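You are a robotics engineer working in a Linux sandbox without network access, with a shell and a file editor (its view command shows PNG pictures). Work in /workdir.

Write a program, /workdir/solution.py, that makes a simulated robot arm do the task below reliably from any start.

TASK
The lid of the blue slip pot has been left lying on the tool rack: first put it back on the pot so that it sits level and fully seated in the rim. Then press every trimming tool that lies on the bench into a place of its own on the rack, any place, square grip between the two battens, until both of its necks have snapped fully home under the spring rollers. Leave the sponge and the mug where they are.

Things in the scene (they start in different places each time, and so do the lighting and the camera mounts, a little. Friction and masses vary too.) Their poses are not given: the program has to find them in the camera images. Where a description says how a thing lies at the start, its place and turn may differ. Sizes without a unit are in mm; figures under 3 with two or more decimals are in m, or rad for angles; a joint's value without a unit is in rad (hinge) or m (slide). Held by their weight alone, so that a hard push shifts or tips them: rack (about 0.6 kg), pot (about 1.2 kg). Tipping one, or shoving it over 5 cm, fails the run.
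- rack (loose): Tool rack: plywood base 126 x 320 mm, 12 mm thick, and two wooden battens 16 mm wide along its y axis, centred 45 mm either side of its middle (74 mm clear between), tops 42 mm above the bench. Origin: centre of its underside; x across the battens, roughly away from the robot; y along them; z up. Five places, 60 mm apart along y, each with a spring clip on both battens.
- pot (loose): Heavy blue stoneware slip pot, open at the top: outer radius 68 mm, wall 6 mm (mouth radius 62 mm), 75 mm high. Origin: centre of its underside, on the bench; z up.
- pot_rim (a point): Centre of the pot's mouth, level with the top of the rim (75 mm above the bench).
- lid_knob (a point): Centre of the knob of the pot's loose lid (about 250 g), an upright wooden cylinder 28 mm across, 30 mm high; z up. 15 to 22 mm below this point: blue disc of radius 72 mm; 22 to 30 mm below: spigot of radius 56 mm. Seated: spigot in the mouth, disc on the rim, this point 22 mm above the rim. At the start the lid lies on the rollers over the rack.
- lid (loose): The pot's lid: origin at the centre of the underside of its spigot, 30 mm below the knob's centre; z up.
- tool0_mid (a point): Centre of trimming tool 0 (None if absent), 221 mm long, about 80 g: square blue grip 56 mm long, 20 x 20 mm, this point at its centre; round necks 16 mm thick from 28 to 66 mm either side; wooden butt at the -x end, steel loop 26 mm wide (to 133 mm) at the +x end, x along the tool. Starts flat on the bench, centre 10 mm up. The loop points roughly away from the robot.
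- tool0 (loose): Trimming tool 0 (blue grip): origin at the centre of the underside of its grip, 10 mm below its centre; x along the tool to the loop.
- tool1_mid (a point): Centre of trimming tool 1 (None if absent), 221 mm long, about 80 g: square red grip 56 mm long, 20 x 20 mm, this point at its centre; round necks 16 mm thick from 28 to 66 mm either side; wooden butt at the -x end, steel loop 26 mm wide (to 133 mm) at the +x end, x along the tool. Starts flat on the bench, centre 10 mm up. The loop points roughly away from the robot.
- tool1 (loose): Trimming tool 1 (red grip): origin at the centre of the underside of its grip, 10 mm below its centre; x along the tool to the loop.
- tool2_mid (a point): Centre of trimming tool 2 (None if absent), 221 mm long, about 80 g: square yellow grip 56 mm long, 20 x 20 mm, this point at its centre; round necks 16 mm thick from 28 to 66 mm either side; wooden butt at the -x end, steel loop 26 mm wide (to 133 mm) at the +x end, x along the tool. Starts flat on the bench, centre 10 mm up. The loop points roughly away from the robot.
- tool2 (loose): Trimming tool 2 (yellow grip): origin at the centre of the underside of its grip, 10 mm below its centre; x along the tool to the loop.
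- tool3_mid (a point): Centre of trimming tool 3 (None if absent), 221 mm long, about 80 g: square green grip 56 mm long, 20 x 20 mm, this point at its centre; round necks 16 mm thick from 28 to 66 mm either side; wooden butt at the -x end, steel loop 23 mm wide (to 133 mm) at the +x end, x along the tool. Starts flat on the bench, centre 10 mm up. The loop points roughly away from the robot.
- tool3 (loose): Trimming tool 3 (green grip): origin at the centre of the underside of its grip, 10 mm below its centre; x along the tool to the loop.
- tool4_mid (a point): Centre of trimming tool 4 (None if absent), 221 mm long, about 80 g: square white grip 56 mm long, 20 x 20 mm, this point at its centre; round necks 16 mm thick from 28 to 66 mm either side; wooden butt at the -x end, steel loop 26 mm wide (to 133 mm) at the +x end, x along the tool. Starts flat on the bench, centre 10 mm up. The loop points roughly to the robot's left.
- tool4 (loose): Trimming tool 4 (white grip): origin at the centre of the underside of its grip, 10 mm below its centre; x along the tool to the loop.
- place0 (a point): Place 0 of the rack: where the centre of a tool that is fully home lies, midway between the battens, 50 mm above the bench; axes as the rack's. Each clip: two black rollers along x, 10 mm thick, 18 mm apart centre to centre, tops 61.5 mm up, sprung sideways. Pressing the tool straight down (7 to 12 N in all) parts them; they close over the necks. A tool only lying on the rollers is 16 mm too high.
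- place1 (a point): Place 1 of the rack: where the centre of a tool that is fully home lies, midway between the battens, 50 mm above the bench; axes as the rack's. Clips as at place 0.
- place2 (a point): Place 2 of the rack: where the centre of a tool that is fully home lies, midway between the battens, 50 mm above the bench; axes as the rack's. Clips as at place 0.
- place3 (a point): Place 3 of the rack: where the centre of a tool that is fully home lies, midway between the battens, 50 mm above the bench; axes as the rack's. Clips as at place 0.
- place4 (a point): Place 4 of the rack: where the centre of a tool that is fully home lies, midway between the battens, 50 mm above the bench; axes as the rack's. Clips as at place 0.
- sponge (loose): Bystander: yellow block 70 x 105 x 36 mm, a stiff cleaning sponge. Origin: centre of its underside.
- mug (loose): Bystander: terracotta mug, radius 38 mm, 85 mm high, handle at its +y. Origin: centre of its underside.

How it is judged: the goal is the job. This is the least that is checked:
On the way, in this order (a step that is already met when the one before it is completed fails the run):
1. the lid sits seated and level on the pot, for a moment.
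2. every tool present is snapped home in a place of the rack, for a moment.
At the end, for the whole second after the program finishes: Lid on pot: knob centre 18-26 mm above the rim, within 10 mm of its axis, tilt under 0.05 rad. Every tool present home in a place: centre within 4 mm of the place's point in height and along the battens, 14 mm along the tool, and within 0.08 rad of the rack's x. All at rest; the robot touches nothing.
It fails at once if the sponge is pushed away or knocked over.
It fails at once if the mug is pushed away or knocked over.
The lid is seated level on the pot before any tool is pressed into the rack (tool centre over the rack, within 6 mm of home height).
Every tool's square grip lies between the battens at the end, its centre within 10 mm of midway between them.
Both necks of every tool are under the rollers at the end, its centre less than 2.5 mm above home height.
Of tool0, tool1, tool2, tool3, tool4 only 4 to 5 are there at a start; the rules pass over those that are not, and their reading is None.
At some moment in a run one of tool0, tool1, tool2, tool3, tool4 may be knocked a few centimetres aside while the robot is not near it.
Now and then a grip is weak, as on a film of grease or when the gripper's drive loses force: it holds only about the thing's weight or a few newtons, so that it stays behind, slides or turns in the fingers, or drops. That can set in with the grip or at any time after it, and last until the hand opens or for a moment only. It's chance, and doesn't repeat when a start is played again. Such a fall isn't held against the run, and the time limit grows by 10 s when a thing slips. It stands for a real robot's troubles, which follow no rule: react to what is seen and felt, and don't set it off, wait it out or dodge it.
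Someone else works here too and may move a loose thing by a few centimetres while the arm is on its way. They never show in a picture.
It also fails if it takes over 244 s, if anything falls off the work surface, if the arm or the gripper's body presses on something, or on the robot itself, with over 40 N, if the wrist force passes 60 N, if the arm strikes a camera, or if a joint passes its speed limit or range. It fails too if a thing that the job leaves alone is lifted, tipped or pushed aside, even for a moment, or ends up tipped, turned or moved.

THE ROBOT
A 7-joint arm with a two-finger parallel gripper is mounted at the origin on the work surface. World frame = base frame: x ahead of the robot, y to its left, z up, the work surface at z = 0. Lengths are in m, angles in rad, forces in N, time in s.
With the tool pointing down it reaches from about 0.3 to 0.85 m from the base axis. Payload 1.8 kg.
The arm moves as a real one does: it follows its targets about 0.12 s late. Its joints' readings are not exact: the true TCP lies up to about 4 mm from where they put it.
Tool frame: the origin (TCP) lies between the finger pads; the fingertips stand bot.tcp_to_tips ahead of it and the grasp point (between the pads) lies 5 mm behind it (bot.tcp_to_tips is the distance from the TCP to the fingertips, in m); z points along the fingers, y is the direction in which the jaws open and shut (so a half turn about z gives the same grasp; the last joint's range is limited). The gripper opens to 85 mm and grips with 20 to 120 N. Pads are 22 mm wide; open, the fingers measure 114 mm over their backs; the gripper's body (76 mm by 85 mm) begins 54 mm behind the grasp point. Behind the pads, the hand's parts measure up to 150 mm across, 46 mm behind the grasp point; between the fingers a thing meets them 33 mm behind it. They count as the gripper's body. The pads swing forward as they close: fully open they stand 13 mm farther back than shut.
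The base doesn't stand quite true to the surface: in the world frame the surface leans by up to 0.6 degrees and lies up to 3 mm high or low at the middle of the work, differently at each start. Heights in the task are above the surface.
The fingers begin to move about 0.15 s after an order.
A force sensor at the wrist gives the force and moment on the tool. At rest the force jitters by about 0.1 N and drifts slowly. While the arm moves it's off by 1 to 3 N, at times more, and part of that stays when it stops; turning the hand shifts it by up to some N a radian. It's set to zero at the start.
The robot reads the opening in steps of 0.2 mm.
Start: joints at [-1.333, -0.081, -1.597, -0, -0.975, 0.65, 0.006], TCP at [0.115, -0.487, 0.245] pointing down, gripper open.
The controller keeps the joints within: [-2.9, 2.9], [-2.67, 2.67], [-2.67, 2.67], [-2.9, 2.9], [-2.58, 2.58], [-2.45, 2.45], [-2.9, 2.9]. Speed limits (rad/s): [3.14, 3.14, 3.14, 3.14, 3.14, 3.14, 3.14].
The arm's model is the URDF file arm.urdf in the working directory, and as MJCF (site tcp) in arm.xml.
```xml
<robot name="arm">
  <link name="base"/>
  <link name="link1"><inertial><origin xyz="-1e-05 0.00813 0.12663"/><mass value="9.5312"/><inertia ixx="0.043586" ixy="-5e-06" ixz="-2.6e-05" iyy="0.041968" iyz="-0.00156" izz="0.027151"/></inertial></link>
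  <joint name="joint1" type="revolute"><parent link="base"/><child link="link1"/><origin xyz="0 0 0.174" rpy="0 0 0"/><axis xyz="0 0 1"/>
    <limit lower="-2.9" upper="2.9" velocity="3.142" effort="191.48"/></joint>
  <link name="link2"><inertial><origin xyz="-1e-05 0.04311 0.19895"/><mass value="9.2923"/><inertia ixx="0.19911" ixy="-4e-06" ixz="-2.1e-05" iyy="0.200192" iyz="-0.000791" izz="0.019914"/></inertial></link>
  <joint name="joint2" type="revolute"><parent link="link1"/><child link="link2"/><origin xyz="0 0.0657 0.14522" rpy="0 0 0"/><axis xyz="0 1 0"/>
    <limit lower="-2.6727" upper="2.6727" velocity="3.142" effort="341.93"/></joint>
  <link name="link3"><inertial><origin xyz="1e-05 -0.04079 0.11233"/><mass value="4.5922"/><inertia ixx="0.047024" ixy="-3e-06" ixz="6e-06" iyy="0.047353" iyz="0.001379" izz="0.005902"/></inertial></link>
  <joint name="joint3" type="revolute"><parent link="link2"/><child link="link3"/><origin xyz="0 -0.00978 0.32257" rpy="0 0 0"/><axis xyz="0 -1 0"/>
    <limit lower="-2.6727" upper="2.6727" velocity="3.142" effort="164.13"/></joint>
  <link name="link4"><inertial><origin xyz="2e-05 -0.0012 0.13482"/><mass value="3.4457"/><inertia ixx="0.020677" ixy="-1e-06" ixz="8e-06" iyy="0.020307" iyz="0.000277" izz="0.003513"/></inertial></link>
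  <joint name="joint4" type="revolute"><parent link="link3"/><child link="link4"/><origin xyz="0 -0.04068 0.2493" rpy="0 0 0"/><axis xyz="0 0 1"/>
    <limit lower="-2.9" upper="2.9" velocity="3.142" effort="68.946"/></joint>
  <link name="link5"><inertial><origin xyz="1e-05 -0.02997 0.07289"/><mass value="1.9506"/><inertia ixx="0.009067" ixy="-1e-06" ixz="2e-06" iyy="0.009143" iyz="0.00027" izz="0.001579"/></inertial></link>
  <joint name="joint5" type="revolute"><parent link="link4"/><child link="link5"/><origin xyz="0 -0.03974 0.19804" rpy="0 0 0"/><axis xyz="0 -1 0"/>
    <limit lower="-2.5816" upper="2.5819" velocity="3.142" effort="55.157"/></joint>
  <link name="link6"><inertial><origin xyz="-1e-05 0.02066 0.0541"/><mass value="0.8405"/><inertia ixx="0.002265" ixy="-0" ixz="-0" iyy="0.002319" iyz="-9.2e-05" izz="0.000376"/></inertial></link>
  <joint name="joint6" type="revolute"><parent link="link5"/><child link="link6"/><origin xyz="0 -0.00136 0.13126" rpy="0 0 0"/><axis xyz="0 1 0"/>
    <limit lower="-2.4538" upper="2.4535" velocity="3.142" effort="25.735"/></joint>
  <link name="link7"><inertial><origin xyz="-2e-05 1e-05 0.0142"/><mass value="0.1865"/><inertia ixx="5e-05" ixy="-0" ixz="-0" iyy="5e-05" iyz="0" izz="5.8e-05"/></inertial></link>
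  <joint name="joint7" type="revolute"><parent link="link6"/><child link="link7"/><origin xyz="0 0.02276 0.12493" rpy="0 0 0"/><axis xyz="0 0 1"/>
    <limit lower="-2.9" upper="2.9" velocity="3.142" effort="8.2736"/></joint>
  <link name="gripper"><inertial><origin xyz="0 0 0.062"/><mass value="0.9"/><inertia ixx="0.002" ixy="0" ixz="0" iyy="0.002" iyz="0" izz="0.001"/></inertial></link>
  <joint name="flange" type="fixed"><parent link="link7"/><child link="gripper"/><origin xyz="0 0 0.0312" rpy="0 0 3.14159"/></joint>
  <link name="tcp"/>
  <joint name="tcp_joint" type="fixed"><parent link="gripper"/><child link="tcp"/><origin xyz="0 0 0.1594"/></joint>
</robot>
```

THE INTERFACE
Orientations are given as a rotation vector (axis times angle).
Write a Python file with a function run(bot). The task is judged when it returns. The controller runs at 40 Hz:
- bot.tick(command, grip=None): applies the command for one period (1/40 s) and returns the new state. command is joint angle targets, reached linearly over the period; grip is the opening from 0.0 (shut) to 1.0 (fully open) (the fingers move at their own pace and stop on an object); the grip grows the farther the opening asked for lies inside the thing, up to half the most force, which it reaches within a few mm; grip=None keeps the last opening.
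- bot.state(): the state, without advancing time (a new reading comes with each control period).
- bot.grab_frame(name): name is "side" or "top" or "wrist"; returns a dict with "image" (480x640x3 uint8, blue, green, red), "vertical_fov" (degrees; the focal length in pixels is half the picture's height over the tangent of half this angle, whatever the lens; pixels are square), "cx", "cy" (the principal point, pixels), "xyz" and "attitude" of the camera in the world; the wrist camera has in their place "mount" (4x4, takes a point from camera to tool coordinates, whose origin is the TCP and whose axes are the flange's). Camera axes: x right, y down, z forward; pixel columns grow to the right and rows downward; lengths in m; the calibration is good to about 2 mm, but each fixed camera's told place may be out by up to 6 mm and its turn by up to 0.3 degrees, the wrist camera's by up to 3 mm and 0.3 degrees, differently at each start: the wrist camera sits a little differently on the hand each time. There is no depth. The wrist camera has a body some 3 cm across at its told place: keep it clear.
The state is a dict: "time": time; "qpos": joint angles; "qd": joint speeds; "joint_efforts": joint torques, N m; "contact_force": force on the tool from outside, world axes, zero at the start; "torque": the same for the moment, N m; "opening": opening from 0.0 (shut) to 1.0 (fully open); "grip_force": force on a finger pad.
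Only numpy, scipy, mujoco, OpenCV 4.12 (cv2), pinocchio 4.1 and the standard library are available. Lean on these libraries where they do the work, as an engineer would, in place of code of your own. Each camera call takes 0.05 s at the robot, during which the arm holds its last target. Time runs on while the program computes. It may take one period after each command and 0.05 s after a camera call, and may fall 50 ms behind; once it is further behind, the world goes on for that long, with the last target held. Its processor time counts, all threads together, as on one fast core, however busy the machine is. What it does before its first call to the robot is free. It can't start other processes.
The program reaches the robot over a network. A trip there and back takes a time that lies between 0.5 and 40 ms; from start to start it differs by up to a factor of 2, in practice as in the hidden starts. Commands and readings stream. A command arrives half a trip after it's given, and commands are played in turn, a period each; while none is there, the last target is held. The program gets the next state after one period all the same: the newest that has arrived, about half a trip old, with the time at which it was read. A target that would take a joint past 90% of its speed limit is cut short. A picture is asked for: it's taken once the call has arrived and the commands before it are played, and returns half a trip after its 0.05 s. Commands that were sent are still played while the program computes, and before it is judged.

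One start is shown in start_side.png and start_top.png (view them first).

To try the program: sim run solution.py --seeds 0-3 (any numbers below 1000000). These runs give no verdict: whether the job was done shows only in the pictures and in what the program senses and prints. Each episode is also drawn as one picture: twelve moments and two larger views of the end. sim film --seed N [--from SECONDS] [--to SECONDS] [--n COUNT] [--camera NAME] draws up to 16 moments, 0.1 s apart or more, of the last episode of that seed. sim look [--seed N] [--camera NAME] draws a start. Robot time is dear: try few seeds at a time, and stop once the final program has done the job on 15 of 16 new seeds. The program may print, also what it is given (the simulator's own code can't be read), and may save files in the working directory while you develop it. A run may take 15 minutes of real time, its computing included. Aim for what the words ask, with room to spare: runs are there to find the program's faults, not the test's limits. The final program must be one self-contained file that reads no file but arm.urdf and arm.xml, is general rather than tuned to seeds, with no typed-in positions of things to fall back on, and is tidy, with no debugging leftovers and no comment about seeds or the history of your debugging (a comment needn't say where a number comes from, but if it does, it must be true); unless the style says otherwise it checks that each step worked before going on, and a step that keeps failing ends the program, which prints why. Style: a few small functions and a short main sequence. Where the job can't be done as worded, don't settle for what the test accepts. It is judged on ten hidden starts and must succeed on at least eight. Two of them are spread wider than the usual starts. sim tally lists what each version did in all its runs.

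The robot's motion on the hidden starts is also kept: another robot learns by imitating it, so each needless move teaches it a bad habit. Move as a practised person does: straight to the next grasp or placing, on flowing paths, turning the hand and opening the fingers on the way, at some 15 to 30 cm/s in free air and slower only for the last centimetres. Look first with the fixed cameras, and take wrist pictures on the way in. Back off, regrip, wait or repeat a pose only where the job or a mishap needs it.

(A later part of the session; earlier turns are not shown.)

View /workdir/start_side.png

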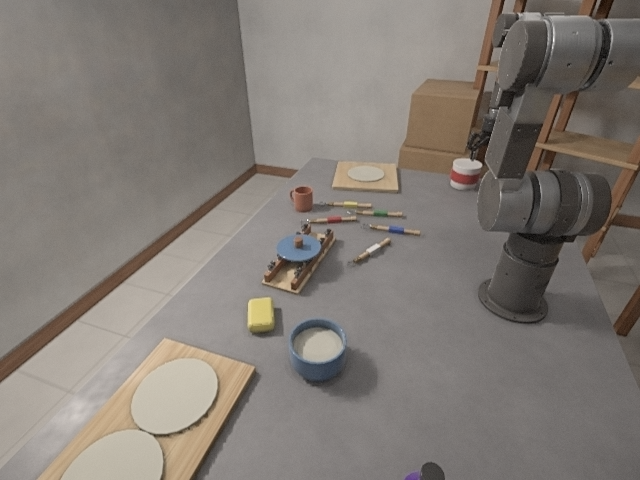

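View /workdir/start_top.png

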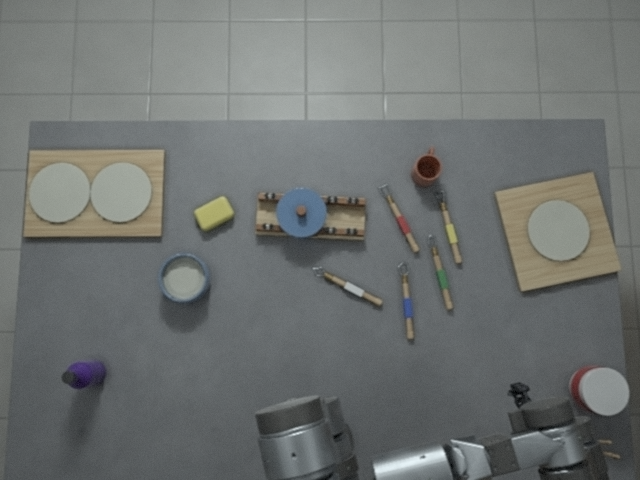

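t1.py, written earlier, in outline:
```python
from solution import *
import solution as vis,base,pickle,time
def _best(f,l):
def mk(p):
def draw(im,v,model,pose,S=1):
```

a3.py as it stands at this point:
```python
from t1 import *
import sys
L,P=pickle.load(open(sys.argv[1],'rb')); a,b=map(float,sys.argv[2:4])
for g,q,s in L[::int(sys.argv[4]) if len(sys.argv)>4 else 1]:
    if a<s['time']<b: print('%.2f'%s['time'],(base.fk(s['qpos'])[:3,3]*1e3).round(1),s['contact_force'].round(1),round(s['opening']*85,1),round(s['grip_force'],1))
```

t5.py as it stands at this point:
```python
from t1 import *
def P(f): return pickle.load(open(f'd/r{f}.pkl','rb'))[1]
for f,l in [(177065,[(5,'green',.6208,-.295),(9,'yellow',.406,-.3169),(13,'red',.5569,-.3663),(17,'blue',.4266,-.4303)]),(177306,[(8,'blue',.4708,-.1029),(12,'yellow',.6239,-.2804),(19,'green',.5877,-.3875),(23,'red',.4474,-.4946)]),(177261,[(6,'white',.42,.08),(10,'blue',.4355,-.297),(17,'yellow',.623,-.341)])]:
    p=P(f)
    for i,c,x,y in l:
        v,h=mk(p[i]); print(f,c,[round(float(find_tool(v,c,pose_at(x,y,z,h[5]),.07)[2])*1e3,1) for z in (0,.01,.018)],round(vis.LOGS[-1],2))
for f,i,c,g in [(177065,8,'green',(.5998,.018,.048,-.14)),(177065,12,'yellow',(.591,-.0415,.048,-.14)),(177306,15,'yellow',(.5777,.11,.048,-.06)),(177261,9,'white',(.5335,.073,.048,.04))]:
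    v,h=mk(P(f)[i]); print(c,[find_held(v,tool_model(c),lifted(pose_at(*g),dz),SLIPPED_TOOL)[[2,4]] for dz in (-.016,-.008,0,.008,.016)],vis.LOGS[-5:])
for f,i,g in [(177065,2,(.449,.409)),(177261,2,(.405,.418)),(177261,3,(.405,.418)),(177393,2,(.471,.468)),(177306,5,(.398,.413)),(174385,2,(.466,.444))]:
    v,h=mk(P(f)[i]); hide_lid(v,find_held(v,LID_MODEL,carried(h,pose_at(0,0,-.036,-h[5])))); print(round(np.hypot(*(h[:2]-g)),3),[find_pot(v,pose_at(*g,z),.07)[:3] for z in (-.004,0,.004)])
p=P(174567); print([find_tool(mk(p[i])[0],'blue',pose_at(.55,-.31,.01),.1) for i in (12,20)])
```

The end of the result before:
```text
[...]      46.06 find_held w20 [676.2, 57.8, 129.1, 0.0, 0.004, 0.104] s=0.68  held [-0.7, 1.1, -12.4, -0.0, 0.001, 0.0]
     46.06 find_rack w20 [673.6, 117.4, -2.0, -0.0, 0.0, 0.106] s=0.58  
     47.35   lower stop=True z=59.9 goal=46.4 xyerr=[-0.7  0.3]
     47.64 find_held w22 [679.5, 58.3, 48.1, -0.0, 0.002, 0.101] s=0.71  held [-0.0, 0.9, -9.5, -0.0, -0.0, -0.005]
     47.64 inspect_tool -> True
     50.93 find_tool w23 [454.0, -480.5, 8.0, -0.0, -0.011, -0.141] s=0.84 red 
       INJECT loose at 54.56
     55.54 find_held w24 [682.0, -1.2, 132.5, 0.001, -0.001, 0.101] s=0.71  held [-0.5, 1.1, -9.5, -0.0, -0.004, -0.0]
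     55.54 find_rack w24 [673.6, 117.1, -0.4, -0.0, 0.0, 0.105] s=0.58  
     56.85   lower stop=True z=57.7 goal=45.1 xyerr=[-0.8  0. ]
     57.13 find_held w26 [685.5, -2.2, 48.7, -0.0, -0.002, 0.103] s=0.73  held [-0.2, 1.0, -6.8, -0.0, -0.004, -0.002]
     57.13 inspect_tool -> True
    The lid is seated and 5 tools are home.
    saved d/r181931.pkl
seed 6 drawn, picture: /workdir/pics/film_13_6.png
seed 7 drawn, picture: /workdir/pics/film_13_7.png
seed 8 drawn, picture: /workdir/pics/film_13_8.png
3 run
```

```bash
cd /workdir; grep upsets o.txt; cat > pick.py <<'E'
import pickle,sys,cv2,numpy as np
im=[]
for a in sys.argv[1:]:
    f,ix=a.split(':'); P=pickle.load(open(f'd/r{f}.pkl','rb'))[1]
    for i in ix.split(','):
        x=P[int(i)]['image'].copy(); cv2.putText(x,f"{f}:{i} t={P[int(i)]['tag']}",(5,20),0,.6,(0,255,255),2); im.append(x)
while len(im)%3: im.append(im[0]*0)
cv2.imwrite('m.png',np.vstack([np.hstack(im[i:i+3]) for i in range(0,len(im),3)]))
E
python pick.py 182143:2,8,12,17,19,21 182167:4,11,17 181931:11,2,6
```

View /workdir/m.png

```text
  peaks (forces smoothed over 0.04 s; joint_speed as a share of its limit): {'wrist_N': 22.58, 'joint_speed': 0.53}; upsets: ['tool0 knocked at 17.7 s']
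  peaks (forces smoothed over 0.04 s; joint_speed as a share of its limit): {'wrist_N': 24.61, 'joint_speed': 0.52}; upsets: ['tool1 knocked at 28.7 s']
  peaks (forces smoothed over 0.04 s; joint_speed as a share of its limit): {'wrist_N': 22.73, 'joint_speed': 0.48}; upsets: ['pot was moved 16 mm at 7.3 s', 'tool3 knocked at 14.0 s']
```

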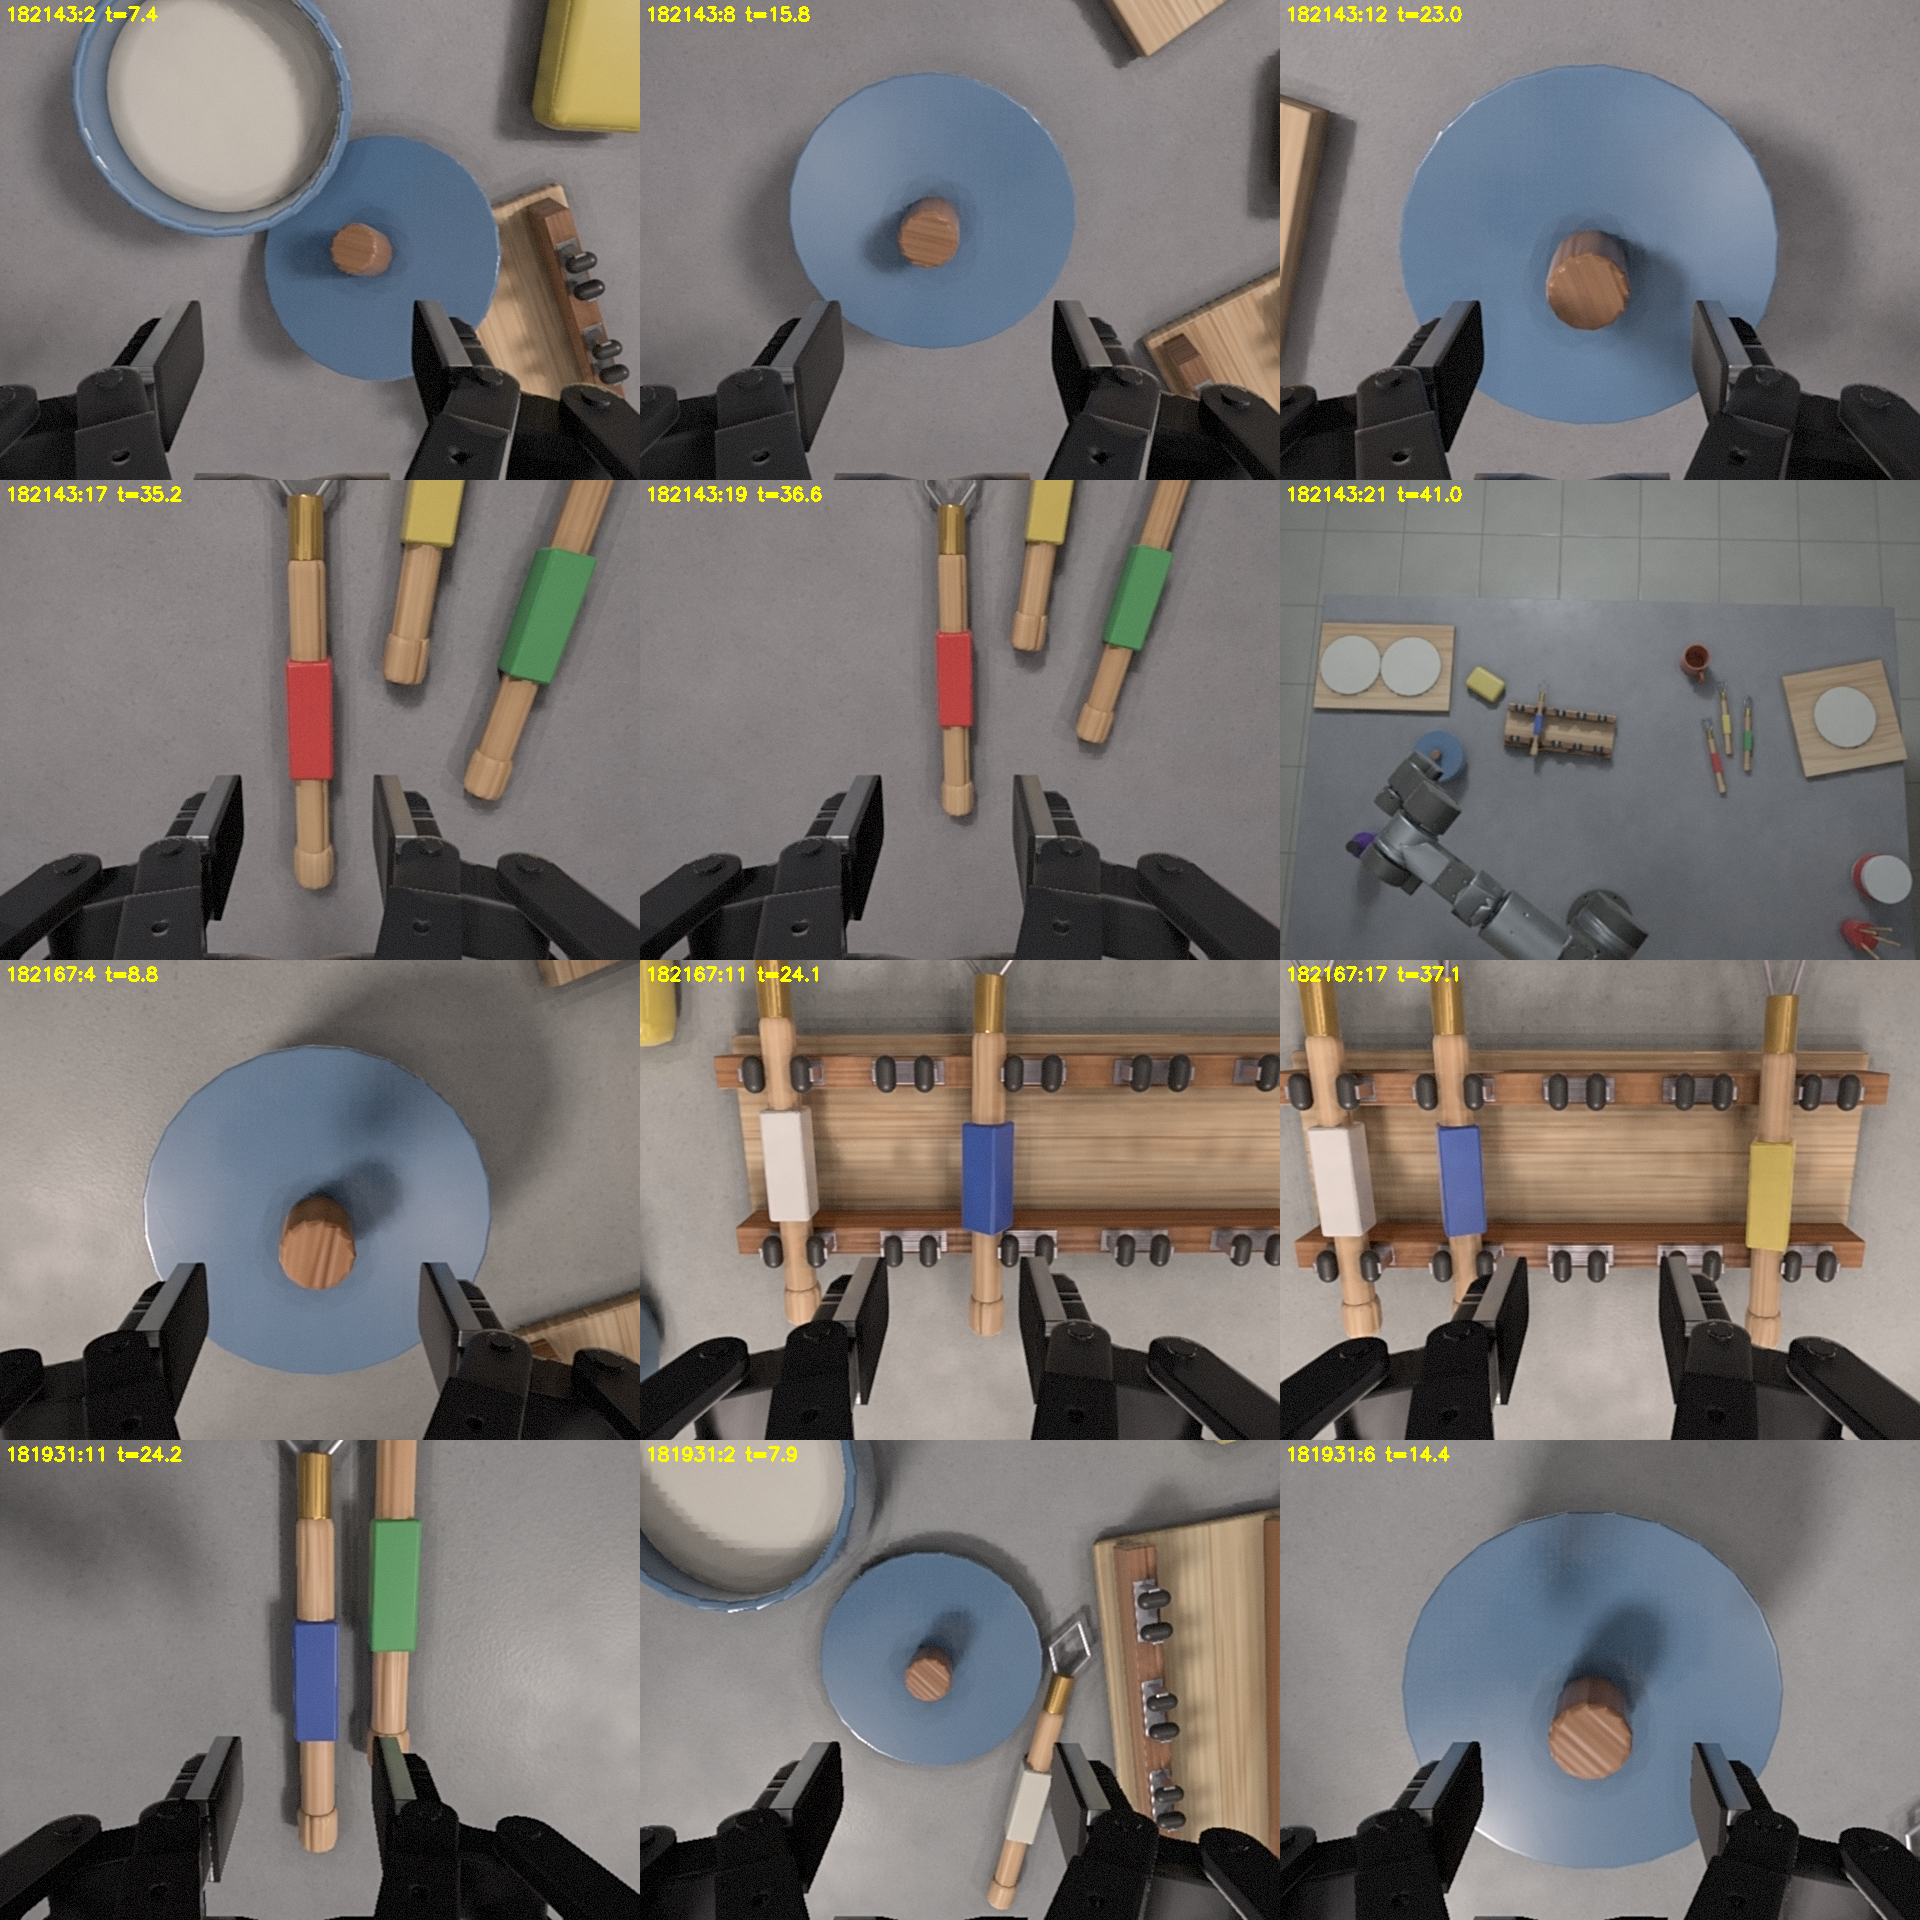

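```bash
cd /workdir; cat > t6.py <<'E'
from t1 import *
def P(f): return pickle.load(open(f'd/r{f}.pkl','rb'))[1]
C=[(174567,1,.065),(174567,4,.07),(174385,1,.06),(174385,4,.07),(177065,1,.06),(177065,4,.07),(177261,1,.06),(177261,5,.07),(177393,1,.06),(177393,4,.07),(177306,1,.06),(177306,7,.07),(182167,1,.065),(182167,4,.07),(182143,1,.064),(182143,8,.07),(182143,9,.07),(182143,12,.07),(181931,1,.06),(181931,3,0),(181931,6,.07)]
V=[(mk(P(f)[i]),z) for f,i,z in C]
for name,m in dict(cur=LID_MODEL,
  top44=np.vstack([circle(0.0714, 0.015, 0.007, BLUE, 40), circle(0.0138, 0.0435, 0.0285, WARM, 16)]),
  d14=np.vstack([circle(0.0714, 0.014, 0.006, BLUE, 40), circle(0.0138, 0.045, 0.030, WARM, 16)]),
  disc=circle(0.0714, 0.015, 0.007, BLUE, 60),
  ).items():
  vis.LID_MODEL=m; R=[]
  for (v,h),z in V:
    l=find_lid(v,pose_at(h[0],h[1],z),.03); c,s=np.cos(h[5]),np.sin(h[5]); R.append([c*l[3]+s*l[4],-s*l[3]+c*l[4],l[2]-z])
  R=np.array(R); print(name,R.mean(0),R.std(0)); print((R[:,:2].T*1000).round().astype(int))
(v,h),z=V[17]; l=v.refine(LID_MODEL,pose_at(.4528,.4679,.073))[0]; im=cv2.resize(P(182143)[12]['image'],None,fx=3,fy=3,interpolation=cv2.INTER_CUBIC); draw(im,v,LID_MODEL,l,3); cv2.imwrite('m.png',im[150:1350,300:1560])
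E
python t6.py; python a3.py d/r181931.pkl 19.5 21.1 6
```

View /workdir/m.png

```text
cur [-0.0002  0.0115  0.    ] [0.005  0.0078 0.0016]
[[ -1   3  -8   9   4   1  -4  -6  -5   2  -2   2   2   2   0   7   3   6 -11  -7  -4]
 [ 11  12  22  14  11   8   9   3  14   9   8   0  10   8   9   9  31  33   7   6   9]]
top44 [-0.0004 -0.0005  0.0005] [0.0051 0.008  0.0016]
[[ -1   5  -7   9   3   0  -4  -6  -5   1  -1   1   3   4  -1   5   2   6 -11  -8  -5]
 [ -1  -1  10   1   0  -5  -1 -10   4  -4  -3 -13   0  -5  -2  -2  20  20  -5  -6  -5]]
d14 [0.0001 0.0192 0.0006] [0.0051 0.0078 0.0016]
[[ -1   1  -8   9   5   2  -4  -5  -5   4  -1   2   1   1   0   9   3   7 -10  -5  -3]
 [ 18  21  30  23  19  16  15  11  21  17  14   8  17  16  16  17  38  41  14  13  17]]
disc [ 0.0015 -0.0006  0.0006] [0.0075 0.0075 0.0018]
[[ -7  10 -11   7   2  -3 -10   0   3   4 -14  -1   0   4   8   8  14  13   3  -5   5]
 [ -8  -9  -1  -6   3   6   9  -6  10  -3  -5 -11   5  -7  -3 -17   5  12   5   3   4]]
19.52 [654.2 230.1 148.5] [ 3.3  1.3 -0. ] 18.4 63.0
19.78 [659.5 233.4 129.1] [0.8 0.6 1.4] 18.4 63.0
19.93 [658.  232.7 107. ] [ 1.1  0.7 -1.7] 19.6 10.6
20.08 [657.9 233.5  90.3] [ 1.4  1.1 -0.5] 19.6 10.5
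20.23 [659.4 235.4  82.7] [ 1.7  0.4 -1.1] 19.6 10.5
20.38 [661.2 236.3  78.5] [ 1.2 -0.2 -0.4] 19.6 10.5
20.53 [662.7 236.8  74.9] [ 1.2  0.4 -0.8] 19.6 10.5
20.68 [662.8 236.7  70.2] [1.2 0.7 4.2] 19.6 11.1
20.83 [662.4 236.5  63.4] [2.6 0.4 1. ] 19.6 10.6
20.98 [660.7 236.2  58.1] [-0.4  0.3  8.7] 19.6 11.5
```

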